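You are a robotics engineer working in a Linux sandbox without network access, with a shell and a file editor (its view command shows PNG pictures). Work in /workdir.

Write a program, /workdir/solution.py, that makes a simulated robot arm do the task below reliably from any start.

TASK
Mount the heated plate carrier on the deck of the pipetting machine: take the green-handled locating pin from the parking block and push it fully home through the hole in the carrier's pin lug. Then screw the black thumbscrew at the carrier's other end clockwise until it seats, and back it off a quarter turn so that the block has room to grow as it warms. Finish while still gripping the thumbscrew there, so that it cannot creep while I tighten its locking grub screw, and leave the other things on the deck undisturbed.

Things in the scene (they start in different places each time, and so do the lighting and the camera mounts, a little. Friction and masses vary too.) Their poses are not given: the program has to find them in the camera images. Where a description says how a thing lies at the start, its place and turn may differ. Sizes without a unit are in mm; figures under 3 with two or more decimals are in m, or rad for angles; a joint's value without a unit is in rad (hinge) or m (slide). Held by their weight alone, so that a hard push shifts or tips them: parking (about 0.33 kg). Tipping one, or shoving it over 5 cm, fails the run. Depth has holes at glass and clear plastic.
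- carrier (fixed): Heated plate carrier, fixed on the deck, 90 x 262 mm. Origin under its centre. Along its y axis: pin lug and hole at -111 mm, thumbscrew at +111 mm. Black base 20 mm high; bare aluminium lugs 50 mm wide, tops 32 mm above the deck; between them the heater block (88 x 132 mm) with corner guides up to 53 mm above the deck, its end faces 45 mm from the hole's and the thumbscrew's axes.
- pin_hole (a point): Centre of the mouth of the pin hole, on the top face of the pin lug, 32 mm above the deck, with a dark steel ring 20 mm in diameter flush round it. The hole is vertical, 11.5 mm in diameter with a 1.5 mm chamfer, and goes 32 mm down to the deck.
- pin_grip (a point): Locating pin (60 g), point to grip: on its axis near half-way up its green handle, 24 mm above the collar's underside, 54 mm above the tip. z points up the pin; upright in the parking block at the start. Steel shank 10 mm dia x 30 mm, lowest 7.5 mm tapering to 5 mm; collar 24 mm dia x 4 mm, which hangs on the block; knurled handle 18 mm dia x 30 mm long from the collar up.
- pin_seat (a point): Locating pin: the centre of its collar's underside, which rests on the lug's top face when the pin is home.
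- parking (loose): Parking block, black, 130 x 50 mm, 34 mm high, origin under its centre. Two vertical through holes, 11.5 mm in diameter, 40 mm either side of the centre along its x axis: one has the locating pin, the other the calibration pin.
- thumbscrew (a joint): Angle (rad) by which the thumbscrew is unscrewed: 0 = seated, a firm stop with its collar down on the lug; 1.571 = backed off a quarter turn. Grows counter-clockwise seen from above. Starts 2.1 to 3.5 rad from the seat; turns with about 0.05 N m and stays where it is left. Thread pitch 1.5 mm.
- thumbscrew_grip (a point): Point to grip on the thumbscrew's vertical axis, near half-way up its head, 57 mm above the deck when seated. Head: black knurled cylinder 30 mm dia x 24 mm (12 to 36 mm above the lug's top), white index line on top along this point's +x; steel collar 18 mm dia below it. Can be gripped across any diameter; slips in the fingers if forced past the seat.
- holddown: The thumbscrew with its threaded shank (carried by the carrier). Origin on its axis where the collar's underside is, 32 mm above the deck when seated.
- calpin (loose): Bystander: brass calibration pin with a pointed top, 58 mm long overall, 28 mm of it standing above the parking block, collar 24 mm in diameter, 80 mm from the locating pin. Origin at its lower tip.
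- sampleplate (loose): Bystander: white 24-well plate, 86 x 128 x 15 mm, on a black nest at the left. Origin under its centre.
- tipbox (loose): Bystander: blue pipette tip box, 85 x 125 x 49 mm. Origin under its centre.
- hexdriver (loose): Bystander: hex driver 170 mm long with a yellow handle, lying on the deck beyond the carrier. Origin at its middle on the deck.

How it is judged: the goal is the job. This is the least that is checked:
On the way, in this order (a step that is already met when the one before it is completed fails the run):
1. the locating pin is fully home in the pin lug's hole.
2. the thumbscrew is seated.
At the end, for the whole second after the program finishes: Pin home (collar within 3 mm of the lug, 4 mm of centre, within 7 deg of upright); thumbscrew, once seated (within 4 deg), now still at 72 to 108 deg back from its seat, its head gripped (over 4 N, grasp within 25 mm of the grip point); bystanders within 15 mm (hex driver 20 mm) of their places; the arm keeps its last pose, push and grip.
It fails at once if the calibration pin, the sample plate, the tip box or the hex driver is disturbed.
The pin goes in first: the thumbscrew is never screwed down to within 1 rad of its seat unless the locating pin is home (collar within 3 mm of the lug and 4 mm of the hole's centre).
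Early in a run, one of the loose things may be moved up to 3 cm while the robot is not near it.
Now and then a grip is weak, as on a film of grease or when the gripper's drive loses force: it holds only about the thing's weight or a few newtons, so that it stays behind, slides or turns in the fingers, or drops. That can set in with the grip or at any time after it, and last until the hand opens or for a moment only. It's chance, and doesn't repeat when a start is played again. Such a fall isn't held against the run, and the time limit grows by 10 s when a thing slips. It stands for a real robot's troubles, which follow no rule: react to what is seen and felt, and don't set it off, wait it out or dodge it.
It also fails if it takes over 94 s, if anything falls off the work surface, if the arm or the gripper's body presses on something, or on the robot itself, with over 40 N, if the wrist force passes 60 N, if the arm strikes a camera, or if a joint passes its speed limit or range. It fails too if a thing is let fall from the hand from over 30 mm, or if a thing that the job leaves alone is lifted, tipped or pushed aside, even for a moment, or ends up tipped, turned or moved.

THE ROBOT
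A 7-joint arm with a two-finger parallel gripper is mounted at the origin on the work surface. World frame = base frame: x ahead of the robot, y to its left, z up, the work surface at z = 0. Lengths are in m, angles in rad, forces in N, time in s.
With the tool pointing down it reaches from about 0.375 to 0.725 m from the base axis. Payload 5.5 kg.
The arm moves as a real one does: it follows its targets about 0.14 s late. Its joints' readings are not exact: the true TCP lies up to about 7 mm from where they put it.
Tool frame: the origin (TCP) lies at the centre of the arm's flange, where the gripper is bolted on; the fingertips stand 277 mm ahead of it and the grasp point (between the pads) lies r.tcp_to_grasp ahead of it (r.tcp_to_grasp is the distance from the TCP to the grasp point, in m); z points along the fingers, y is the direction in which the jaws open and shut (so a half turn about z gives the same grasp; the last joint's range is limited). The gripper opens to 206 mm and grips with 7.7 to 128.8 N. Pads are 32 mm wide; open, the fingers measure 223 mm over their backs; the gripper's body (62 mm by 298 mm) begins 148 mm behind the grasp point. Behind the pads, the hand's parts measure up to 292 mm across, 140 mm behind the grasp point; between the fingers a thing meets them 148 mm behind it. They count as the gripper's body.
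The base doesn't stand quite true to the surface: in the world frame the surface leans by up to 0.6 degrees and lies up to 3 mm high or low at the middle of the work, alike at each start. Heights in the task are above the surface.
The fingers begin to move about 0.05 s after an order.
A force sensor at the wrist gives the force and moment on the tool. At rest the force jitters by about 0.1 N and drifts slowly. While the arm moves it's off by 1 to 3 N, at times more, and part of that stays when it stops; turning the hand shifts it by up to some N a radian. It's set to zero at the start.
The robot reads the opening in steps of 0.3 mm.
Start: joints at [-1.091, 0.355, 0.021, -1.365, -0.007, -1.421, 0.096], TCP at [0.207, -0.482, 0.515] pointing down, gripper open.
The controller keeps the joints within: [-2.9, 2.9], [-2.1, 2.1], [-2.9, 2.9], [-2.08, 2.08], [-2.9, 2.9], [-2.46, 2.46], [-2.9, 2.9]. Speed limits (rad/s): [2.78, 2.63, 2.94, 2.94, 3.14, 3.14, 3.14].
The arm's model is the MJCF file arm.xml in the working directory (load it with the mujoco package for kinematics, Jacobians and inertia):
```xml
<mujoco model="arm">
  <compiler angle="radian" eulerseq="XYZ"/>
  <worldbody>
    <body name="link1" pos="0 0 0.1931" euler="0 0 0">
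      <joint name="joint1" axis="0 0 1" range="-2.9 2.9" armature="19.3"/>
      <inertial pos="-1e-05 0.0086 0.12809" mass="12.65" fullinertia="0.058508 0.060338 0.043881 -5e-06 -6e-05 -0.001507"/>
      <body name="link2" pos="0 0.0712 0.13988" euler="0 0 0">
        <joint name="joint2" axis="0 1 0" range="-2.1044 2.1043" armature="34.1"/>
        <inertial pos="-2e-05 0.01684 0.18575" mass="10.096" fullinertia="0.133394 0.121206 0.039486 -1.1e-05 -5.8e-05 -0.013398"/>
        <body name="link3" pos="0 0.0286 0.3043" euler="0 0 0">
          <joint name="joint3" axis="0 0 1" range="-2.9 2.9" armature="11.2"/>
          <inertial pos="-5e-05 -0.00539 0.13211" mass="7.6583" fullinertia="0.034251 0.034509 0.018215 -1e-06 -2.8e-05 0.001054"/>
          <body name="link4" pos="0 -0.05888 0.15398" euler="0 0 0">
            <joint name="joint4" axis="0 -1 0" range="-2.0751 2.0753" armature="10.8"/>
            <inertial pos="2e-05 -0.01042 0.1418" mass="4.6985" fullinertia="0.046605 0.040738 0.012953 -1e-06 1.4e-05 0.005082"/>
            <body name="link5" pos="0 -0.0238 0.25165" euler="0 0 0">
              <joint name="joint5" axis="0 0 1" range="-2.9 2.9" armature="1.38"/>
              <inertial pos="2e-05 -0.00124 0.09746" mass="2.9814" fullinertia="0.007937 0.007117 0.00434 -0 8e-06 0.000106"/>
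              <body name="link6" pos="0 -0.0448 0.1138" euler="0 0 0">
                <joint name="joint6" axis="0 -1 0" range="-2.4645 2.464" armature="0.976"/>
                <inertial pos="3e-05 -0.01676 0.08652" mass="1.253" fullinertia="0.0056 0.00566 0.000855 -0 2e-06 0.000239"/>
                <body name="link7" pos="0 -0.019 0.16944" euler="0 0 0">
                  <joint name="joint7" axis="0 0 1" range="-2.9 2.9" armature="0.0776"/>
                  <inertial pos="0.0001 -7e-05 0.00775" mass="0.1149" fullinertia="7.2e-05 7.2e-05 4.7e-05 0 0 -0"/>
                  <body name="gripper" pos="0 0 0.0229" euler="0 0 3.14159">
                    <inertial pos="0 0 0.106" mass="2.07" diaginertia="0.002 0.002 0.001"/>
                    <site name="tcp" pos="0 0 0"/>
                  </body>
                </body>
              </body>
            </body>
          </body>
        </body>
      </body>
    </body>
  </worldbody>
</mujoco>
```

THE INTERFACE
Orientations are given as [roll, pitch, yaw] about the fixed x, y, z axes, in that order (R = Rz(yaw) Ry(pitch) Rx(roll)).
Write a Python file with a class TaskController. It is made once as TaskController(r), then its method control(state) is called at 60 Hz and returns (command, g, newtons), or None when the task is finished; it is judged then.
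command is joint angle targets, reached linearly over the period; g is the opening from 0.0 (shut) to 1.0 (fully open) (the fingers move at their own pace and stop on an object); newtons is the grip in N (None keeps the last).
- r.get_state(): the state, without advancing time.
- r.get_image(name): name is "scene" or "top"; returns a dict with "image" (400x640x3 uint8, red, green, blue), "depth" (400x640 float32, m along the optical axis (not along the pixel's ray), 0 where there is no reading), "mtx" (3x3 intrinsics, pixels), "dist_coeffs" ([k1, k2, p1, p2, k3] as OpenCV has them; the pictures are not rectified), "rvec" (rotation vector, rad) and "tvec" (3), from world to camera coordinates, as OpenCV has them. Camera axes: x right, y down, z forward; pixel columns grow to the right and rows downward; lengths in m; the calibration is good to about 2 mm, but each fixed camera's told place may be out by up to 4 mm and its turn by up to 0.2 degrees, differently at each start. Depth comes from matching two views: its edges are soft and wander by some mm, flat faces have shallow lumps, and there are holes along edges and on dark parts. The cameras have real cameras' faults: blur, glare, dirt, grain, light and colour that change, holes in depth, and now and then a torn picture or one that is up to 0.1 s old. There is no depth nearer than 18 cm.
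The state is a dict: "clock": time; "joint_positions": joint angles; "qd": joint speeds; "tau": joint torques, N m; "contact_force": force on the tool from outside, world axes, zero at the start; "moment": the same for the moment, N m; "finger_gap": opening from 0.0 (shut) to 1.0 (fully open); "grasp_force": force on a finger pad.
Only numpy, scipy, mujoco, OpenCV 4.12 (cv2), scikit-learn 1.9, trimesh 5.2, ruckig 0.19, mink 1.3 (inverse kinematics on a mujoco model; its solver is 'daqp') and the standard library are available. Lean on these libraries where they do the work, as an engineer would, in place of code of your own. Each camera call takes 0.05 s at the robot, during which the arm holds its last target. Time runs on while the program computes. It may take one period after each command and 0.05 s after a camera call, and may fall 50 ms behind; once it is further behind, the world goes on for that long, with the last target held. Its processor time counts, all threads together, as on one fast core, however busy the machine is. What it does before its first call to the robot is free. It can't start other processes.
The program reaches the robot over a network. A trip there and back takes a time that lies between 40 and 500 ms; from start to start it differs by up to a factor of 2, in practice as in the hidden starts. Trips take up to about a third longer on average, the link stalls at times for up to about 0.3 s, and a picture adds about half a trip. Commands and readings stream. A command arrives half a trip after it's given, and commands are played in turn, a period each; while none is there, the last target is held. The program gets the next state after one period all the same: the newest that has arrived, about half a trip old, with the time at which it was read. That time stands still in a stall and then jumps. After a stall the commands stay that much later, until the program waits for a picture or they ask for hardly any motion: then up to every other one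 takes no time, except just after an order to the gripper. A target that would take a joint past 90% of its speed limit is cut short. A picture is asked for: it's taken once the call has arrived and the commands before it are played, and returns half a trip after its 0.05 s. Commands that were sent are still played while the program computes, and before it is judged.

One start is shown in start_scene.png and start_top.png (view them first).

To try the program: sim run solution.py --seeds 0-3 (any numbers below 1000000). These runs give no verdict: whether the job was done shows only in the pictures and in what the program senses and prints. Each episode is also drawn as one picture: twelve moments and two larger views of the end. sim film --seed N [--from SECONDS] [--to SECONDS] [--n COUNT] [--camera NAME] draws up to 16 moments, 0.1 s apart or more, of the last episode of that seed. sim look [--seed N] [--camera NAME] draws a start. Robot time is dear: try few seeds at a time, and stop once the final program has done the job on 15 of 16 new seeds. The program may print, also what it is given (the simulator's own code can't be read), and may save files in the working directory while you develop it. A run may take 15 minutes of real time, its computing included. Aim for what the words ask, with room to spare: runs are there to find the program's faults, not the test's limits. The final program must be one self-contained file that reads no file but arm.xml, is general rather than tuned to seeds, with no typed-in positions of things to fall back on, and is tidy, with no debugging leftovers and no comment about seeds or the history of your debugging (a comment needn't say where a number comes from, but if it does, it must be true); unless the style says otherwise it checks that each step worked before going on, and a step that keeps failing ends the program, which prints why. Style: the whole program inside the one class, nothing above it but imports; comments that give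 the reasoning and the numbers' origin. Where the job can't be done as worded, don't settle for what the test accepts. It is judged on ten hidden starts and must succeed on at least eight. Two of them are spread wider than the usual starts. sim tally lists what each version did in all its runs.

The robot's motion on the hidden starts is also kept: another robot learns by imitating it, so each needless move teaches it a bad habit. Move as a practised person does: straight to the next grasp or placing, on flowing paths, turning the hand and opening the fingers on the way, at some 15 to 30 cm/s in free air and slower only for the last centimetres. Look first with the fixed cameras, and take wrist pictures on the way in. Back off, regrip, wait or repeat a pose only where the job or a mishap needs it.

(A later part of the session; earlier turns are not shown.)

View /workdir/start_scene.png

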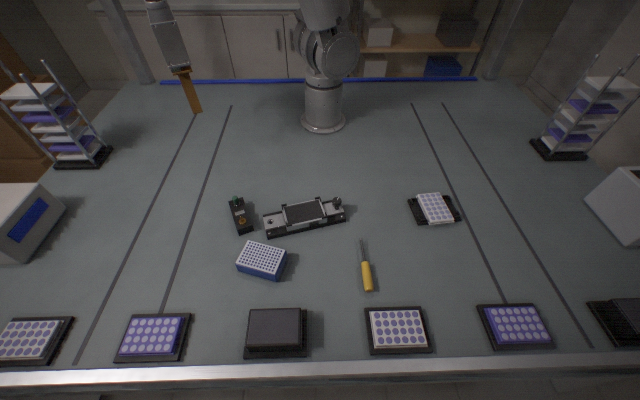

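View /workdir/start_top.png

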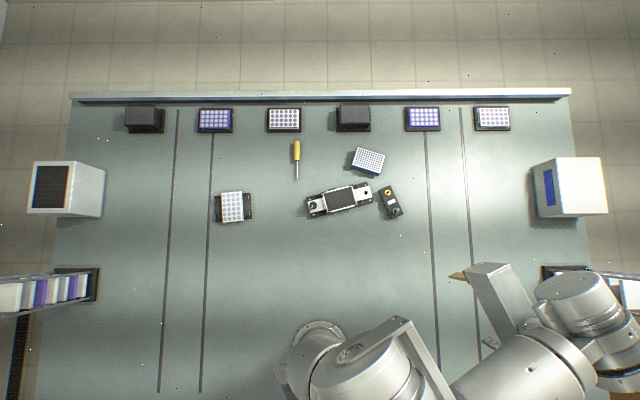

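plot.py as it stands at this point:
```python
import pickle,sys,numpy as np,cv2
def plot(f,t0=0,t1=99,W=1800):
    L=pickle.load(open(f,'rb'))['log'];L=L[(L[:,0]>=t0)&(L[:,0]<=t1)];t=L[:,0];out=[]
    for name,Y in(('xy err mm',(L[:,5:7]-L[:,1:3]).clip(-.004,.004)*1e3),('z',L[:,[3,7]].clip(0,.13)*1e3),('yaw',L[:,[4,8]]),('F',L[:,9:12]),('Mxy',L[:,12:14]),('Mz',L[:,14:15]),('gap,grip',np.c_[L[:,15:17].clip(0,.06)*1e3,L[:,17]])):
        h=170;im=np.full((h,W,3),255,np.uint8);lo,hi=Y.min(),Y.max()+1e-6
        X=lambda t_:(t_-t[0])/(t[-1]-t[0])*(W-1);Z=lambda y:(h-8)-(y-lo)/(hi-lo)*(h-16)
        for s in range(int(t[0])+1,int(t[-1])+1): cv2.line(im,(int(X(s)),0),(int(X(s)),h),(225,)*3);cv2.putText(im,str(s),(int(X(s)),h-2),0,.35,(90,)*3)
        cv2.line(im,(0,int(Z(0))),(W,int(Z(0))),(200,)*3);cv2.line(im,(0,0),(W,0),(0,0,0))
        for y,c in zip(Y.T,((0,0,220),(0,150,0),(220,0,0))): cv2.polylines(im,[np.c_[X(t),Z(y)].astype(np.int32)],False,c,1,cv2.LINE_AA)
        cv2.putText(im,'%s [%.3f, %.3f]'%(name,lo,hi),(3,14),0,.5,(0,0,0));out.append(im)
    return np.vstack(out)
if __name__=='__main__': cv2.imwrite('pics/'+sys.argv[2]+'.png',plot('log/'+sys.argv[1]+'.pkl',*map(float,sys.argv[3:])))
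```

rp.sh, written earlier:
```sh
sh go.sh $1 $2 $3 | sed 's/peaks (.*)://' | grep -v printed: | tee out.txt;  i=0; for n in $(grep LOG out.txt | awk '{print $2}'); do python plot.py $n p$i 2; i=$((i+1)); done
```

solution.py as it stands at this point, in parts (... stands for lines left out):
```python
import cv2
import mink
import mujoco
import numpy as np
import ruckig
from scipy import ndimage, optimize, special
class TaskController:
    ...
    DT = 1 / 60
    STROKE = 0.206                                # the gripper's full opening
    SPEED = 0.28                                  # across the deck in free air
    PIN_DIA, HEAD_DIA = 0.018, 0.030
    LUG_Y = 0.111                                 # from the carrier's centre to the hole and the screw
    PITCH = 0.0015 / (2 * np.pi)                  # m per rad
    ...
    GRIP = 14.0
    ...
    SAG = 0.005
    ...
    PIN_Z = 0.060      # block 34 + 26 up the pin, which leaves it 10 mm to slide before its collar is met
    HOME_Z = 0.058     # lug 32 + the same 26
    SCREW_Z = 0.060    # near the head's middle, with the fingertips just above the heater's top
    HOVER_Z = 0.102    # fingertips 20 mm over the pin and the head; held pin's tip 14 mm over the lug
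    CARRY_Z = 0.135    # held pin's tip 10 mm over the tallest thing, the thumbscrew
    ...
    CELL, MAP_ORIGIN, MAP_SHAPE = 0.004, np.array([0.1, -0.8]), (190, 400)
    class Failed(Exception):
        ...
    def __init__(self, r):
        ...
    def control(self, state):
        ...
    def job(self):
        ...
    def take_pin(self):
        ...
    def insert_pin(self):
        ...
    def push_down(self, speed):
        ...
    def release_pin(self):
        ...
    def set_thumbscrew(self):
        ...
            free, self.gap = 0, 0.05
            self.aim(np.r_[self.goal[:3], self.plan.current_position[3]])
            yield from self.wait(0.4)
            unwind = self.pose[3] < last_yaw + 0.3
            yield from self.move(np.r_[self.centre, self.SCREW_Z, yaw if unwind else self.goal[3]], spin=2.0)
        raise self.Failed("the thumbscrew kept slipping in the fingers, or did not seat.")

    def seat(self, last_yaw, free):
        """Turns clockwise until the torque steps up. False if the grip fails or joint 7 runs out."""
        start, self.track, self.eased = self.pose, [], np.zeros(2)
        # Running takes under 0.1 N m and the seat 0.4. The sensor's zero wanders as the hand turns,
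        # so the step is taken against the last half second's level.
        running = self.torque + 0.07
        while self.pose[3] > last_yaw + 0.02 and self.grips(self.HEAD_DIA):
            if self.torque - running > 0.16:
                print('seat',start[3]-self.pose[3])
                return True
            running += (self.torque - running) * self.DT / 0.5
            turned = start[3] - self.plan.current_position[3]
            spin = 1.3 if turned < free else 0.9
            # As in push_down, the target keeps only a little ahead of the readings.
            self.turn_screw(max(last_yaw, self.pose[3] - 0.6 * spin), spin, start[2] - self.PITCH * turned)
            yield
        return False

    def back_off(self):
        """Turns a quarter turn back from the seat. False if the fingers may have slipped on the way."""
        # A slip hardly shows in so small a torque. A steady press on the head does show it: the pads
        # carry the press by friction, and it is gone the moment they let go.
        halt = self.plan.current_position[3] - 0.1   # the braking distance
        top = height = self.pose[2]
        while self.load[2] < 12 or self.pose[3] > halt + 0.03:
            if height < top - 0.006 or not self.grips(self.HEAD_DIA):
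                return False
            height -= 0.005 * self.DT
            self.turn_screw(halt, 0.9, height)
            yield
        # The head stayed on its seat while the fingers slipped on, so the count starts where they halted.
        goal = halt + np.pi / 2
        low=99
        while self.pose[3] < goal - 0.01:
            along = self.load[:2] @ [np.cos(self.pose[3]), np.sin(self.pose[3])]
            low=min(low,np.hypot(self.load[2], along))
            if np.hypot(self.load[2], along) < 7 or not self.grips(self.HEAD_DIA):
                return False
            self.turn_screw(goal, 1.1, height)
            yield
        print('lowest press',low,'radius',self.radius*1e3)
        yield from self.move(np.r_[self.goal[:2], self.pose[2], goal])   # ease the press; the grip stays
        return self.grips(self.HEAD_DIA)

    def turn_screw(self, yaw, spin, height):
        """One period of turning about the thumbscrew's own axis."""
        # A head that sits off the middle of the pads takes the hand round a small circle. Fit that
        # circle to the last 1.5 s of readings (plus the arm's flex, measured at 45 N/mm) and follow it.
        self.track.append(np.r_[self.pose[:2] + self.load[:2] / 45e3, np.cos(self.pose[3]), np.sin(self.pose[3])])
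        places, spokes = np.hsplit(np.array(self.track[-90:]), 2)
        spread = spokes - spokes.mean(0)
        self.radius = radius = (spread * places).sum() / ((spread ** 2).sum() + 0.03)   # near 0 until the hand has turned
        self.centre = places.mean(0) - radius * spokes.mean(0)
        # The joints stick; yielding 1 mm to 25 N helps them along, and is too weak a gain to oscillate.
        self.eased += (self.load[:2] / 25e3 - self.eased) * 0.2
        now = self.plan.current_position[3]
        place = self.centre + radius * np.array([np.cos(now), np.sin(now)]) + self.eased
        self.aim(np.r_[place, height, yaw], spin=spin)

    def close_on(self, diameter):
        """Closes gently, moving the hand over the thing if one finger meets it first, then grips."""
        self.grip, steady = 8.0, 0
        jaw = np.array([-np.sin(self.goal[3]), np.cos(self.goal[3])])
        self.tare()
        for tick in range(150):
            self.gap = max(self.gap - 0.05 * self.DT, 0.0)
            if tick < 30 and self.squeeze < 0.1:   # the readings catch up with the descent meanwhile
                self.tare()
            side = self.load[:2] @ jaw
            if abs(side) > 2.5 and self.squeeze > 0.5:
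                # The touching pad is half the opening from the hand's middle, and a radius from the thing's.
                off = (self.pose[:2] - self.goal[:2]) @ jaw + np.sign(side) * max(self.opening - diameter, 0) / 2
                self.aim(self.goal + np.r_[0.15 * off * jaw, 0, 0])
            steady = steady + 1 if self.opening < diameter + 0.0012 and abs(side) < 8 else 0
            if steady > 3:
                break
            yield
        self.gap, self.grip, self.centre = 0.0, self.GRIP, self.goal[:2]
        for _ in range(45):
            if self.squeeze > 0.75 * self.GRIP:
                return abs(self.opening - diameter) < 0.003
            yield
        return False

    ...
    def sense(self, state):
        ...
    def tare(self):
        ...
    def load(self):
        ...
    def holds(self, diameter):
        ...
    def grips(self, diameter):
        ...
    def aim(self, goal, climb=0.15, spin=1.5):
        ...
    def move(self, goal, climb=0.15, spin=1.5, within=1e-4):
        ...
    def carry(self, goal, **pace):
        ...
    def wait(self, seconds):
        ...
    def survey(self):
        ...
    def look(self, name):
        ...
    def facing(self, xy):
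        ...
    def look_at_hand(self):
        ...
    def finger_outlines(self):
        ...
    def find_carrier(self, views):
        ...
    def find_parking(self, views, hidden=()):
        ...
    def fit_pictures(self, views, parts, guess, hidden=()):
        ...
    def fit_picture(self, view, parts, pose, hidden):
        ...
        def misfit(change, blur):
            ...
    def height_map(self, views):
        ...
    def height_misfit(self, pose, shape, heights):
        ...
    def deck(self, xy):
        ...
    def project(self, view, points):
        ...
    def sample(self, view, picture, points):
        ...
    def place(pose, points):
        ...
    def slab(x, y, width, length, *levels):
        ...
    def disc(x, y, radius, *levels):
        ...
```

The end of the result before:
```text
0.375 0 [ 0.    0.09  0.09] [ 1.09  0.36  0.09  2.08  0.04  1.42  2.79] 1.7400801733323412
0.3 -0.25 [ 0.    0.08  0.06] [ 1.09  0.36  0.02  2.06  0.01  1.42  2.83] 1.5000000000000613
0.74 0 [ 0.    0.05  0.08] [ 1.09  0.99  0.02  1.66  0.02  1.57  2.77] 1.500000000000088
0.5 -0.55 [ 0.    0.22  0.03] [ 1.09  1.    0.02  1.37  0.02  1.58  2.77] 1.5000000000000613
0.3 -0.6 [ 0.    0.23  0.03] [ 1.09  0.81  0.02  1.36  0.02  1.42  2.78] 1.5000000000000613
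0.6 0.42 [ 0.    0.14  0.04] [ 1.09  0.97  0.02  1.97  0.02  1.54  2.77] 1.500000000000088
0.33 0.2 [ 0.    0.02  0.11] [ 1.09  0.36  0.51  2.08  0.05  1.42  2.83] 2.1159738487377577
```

```bash
cd /workdir; python plot.py e_057453 p0 12; python plot.py e_012712 p1 12
```

View /workdir/pics/p0.png

View /workdir/pics/p1.png

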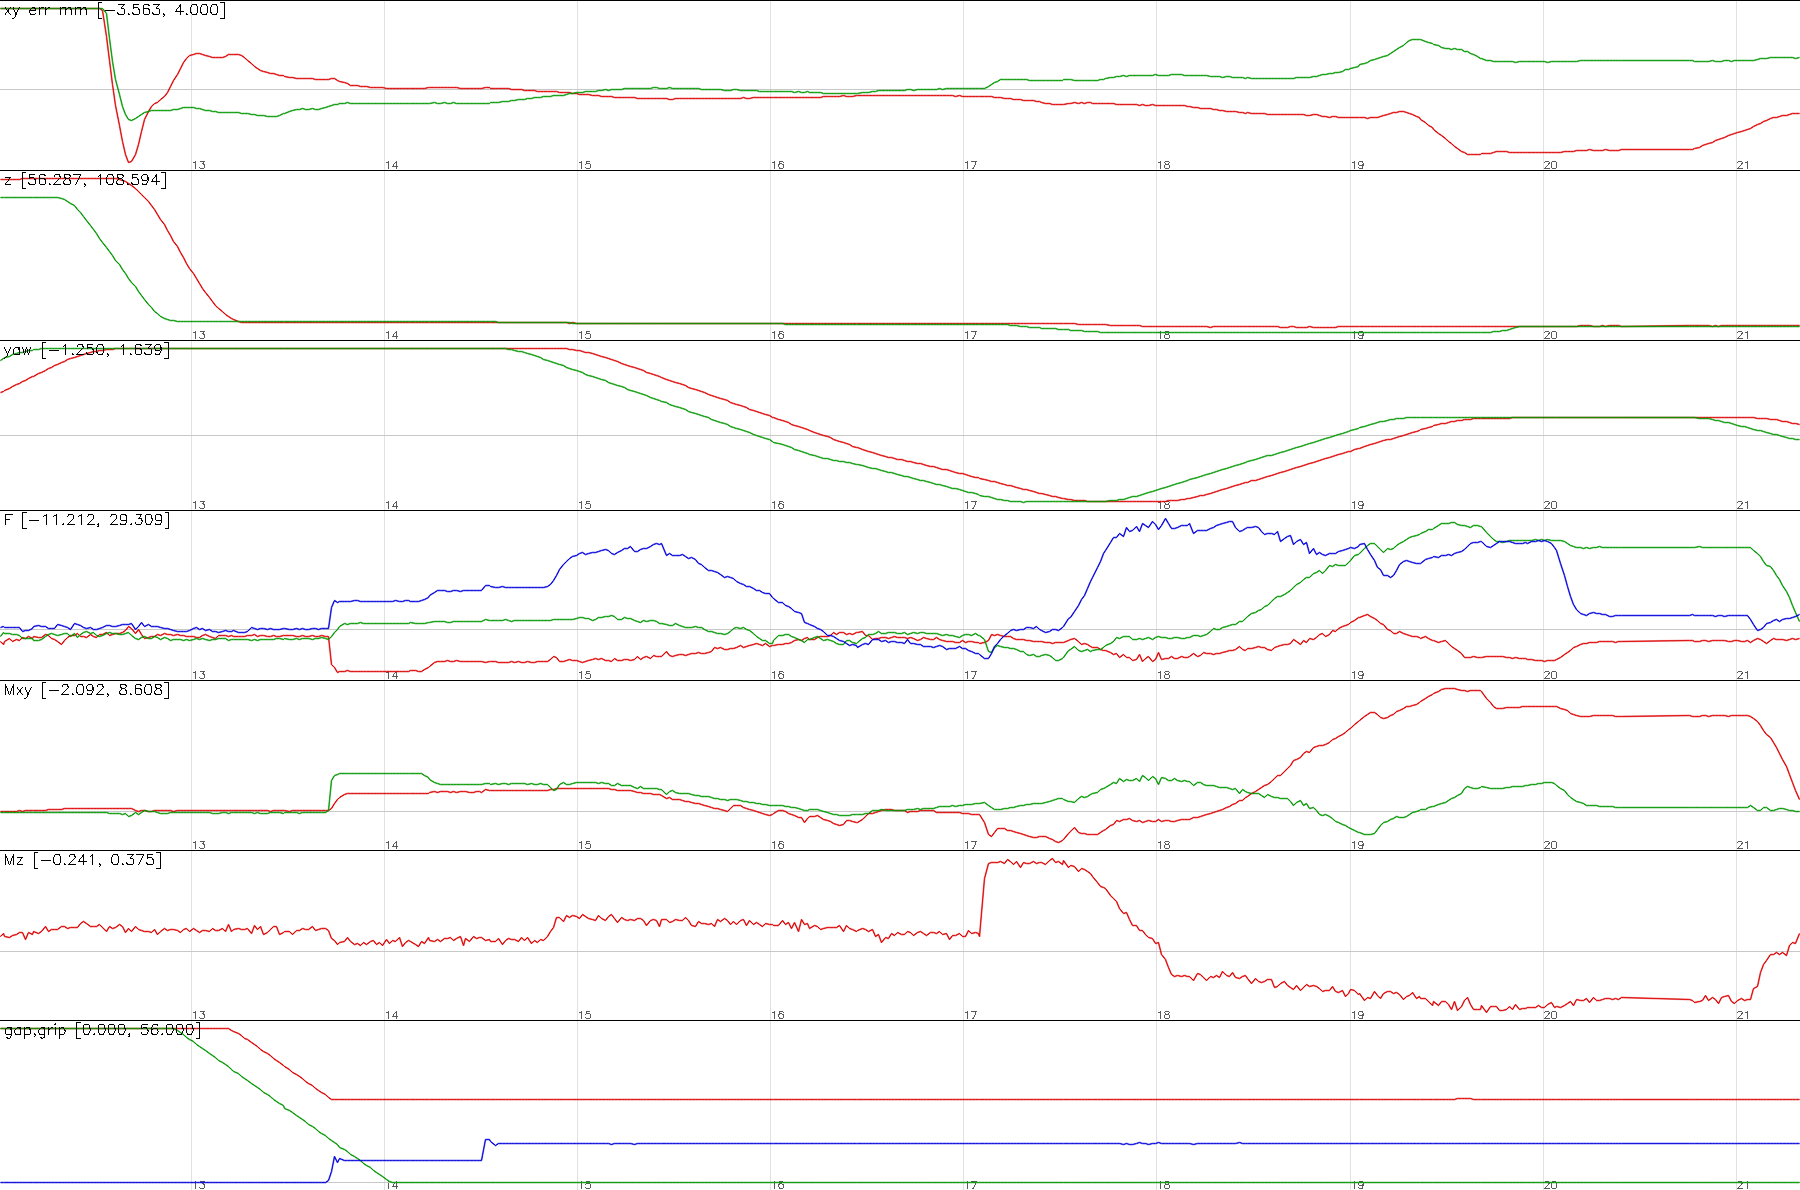

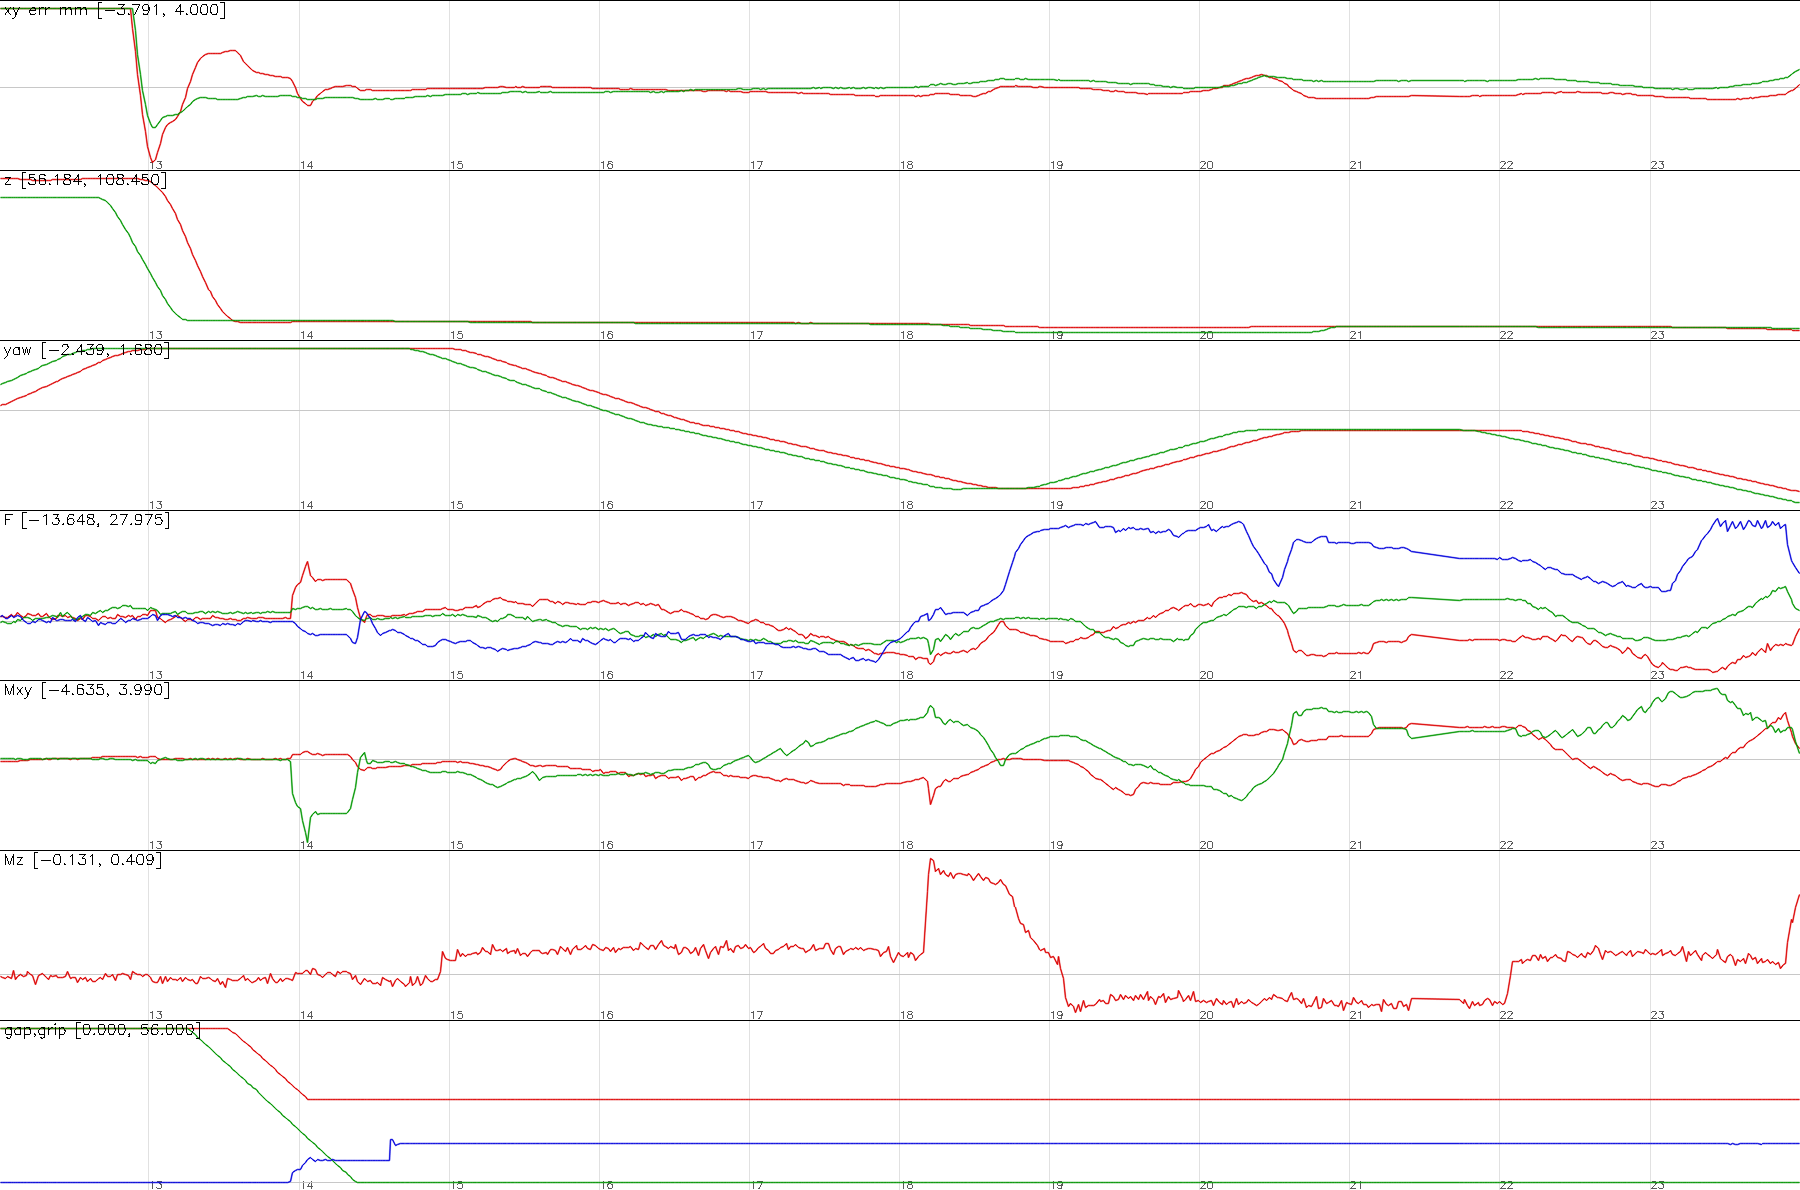

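```bash
cd /workdir; python - <<'E'
s=open('solution.py').read()
def rep(a,b):
    global s
    assert s.count(a)==1,a
    s=s.replace(a,b)
a=s.index("    def seat(self");b=s.index("    def back_off")
s=s[:a]+'''    def seat(self, last_yaw, free):
        """Turns clockwise until the torque steps up. False if the grip fails or joint 7 runs out."""
        start, track, firm = self.pose, [], 0
        self.eased = np.zeros(2)
        # Running takes about 0.08 N m in all and the seat 0.4. The sensor's zero wanders as the hand
        # turns, so the step is taken against the last half second's level.
        running = self.torque + 0.08
        while self.pose[3] > last_yaw + 0.02 and self.grips(self.HEAD_DIA):
            # A head that sits off the middle of the pads takes the hand round a small circle. Fit it
            # to the last 1.5 s of readings, plus the arm's flex (measured at 45 N/mm).
            track.append(np.r_[self.pose[:2] + self.load[:2] / 45e3, np.cos(self.pose[3]), np.sin(self.pose[3])])
            places, spokes = np.hsplit(np.array(track[-90:]), 2)
            spread = spokes - spokes.mean(0)
            self.radius = (spread * places).sum() / ((spread ** 2).sum() + 0.03)   # near 0 until it has turned
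            self.centre = places.mean(0) - self.radius * spokes.mean(0)

            firm = firm + 1 if self.torque - running > 0.16 else 0
            if firm == 3:
                print('seat',start[3]-self.pose[3])
                return True
            running += (self.torque - running) * self.DT / 0.5
            turned = start[3] - self.plan.current_position[3]
            spin = 1.3 if turned < free else 0.9
            # As in push_down, the target keeps only a little ahead of the readings.
            self.turn_screw(max(last_yaw, self.pose[3] - 0.6 * spin), spin, start[2] - self.PITCH * turned)
            yield
        return False

'''+s[b:]
a=s.index("    def turn_screw(self");b=s.index("    def close_on")
s=s[:a]+'''    def turn_screw(self, yaw, spin, height):
        """One period of turning about the thumbscrew's own axis."""
        # The joints stick; yielding 1 mm to 25 N helps them along, and is too weak a gain to oscillate.
        self.eased += (self.load[:2] / 25e3 - self.eased) * 0.2
        now = self.plan.current_position[3]
        place = self.centre + self.radius * np.array([np.cos(now), np.sin(now)]) + self.eased
        self.aim(np.r_[place, height, yaw], spin=spin)

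'''+s[b:]
rep(" and abs(side) < 8 else 0"," else 0")
open('solution.py','w').write(s)
E
sed -i 's/y=self.pose\[3\];yield from self.seat(y-2.1,0)/y=self.pose[3];yield from self.move(self.goal-[0,0,0,.3]);yield from self.wait(.4);yield from self.seat(y-2.1,0)/; s/np.degrees(y-self.pose\[3\])/np.degrees(y-self.pose[3]-.03)/' audit.txt
cat audit.txt > inj.txt; cat >> inj.txt <<'E'
    # fault injection
    _slip=0;_n=0;_used=False
    def survey(self):
        super().survey();self._k=self._n=0
        self._mode=MODE
        self.parking=self.parking+([.02,.022,0] if MODE==0 else [.015,-.026,0])
    def insert_pin(self):
        self.shift=self.shift+[(-.008,.008)[MODE],0]
        yield from super().insert_pin()
    def back_off(self):
        for i,_ in enumerate(g:=self._wrap(super().back_off())):
            if MODE==0 and not self._used and i==85: self._slip=20;self._used=True;print('inject')
            yield
        return self._ret
    def seat(self,*a):
        for i,_ in enumerate(self._wrap(super().seat(*a))):
            if MODE==1 and not self._used and i==60: self._slip=999;self._used=True;print('inject')
            yield
        return self._ret
    def _wrap(self,g): self._ret=yield from g
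    _ctl=control
    def control(self,st):
        if self._n>0: st=dict(st,grasp_force=14.);self._n-=1
        out=self._ctl(st)
        if self.gap>0: self._slip=self._n=0
        if out and self._slip>0: self._slip-=1;self._n=30;out=(out[0],.033/.206,out[2])
        return out
E
(cat inj.txt; echo MODE=0) > i0.txt; (cat inj.txt; echo MODE=1) > i1.txt; sh rp.sh f 15 i0.txt; cp pics/p0.png pics/p1.png; sh rp.sh f 16 i1.txt
```

View /workdir/pics/p1.png

View /workdir/pics/p0.png

```text
seed 15: ran (43.24 s, 0.25 s of it while the program computed)
   {'wrist_N': 29.8, 'joint_speed': 0.46}
    fits [0.7223 0.8435] green 0.090 fits [0.8579 0.8331] mismatch [-0.0002 -0.003 ] [ 0.6597 -0.0217 -0.408 ] [ 0.4432 -0.3441 -0.237 ]
    hand 0.25 0.99931175 0.40981472 [-0.0001 -0.0003  0.0008 -0.0003]
    green 0.109 fits [0.8722] pin moved [-20.2778 -22.2406   4.3874]
    hand -0.75 0.9983242 0.4517724 [-0.0019 -0.0005 -0.001  -0.0009]
    stop 0.08677586797275402 0 0 [0.0097 0.1246]
    stop 0.0838637251599738 1 0 [0.2624 0.2414]
    stop 0.08410532737978646 -1 0 [ 1.336  -0.0758]
    stop 0.08387223720676279 0.5 1 [-1.0016  0.09  ]
    stop 0.08316781456666425 -0.5 -1 [ 0.9453 -0.0312]
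    stop 0.08268617581444136 -0.5 1 [ 0.6323 -0.3821]
    stop 0.08202963728227326 0.5 -1 [-0.6761  0.1963]
    stop 0.053721982561691424 2 0 [-0.5591  0.6125]
    home 0.05747786499716011 0.07380925
    seat 2.557201566983034
    inject
    The thumbscrew slipped in the fingers: gripping it again.
    seat 0.7777294255040919
    lowest press 13.779364275380631 radius 0.1945665672702966
    AUDIT calpin moved mm [-0.1917 -0.0336] squeeze 14.0 seat 1.32331736172532
    AUDIT back-off deg 90.7
    Done: pin home, thumbscrew seated, backed off a quarter turn and held.
    LOG f_057453
1 run
seed 16: ran (37.86 s, 0.31 s of it while the program computed)
   {'wrist_N': 43.0, 'joint_speed': 0.64}
    fits [0.8341 0.8063] green 0.079 fits [0.8634 0.8035] mismatch [ 0.0013 -0.0022] [ 0.452   0.0818 -0.1359] [ 0.5997 -0.3356  0.3   ]
    hand 2.75 0.978948 0.23388144 [-0.0025  0.0009  0.0006 -0.0001]
    green 0.086 fits [0.857] pin moved [-15.0528  26.2795   3.1032]
    home 0.03153272642008594 -0.0023193143
    home 0.0317665836003158 -0.004285676
    The pin slipped from the fingers: fetching it again.
    hand 1.5 0.9793361 0.23373844 [ 0.0013 -0.0009 -0.0007 -0.0004]
    green 0.097 fits [0.8314] pin moved [-0.0892 -0.4295  1.804 ]
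    hand 2.25 0.9928162 0.23685814 [-0.001  -0.0001 -0.0007 -0.0009]
    stop 0.08584644438053292 0 0 [-0.0075  0.491 ]
    stop 0.08396716693094249 1 0 [-0.0074  0.1508]
    stop 0.053910355745222974 -1 0 [-1.2529  0.5157]
    home 0.05696268472541339 0.077838264
    inject
    The thumbscrew slipped in the fingers: gripping it again.
    seat 0.13432039278850727
    lowest press 12.634532464165595 radius -0.7944225047481325
    AUDIT calpin moved mm [ 0.11   -0.1639] squeeze 14.0 seat 1.316886479608411
    AUDIT back-off deg 90.6
    Done: pin home, thumbscrew seated, backed off a quarter turn and held.
    LOG f_037309
1 run
```

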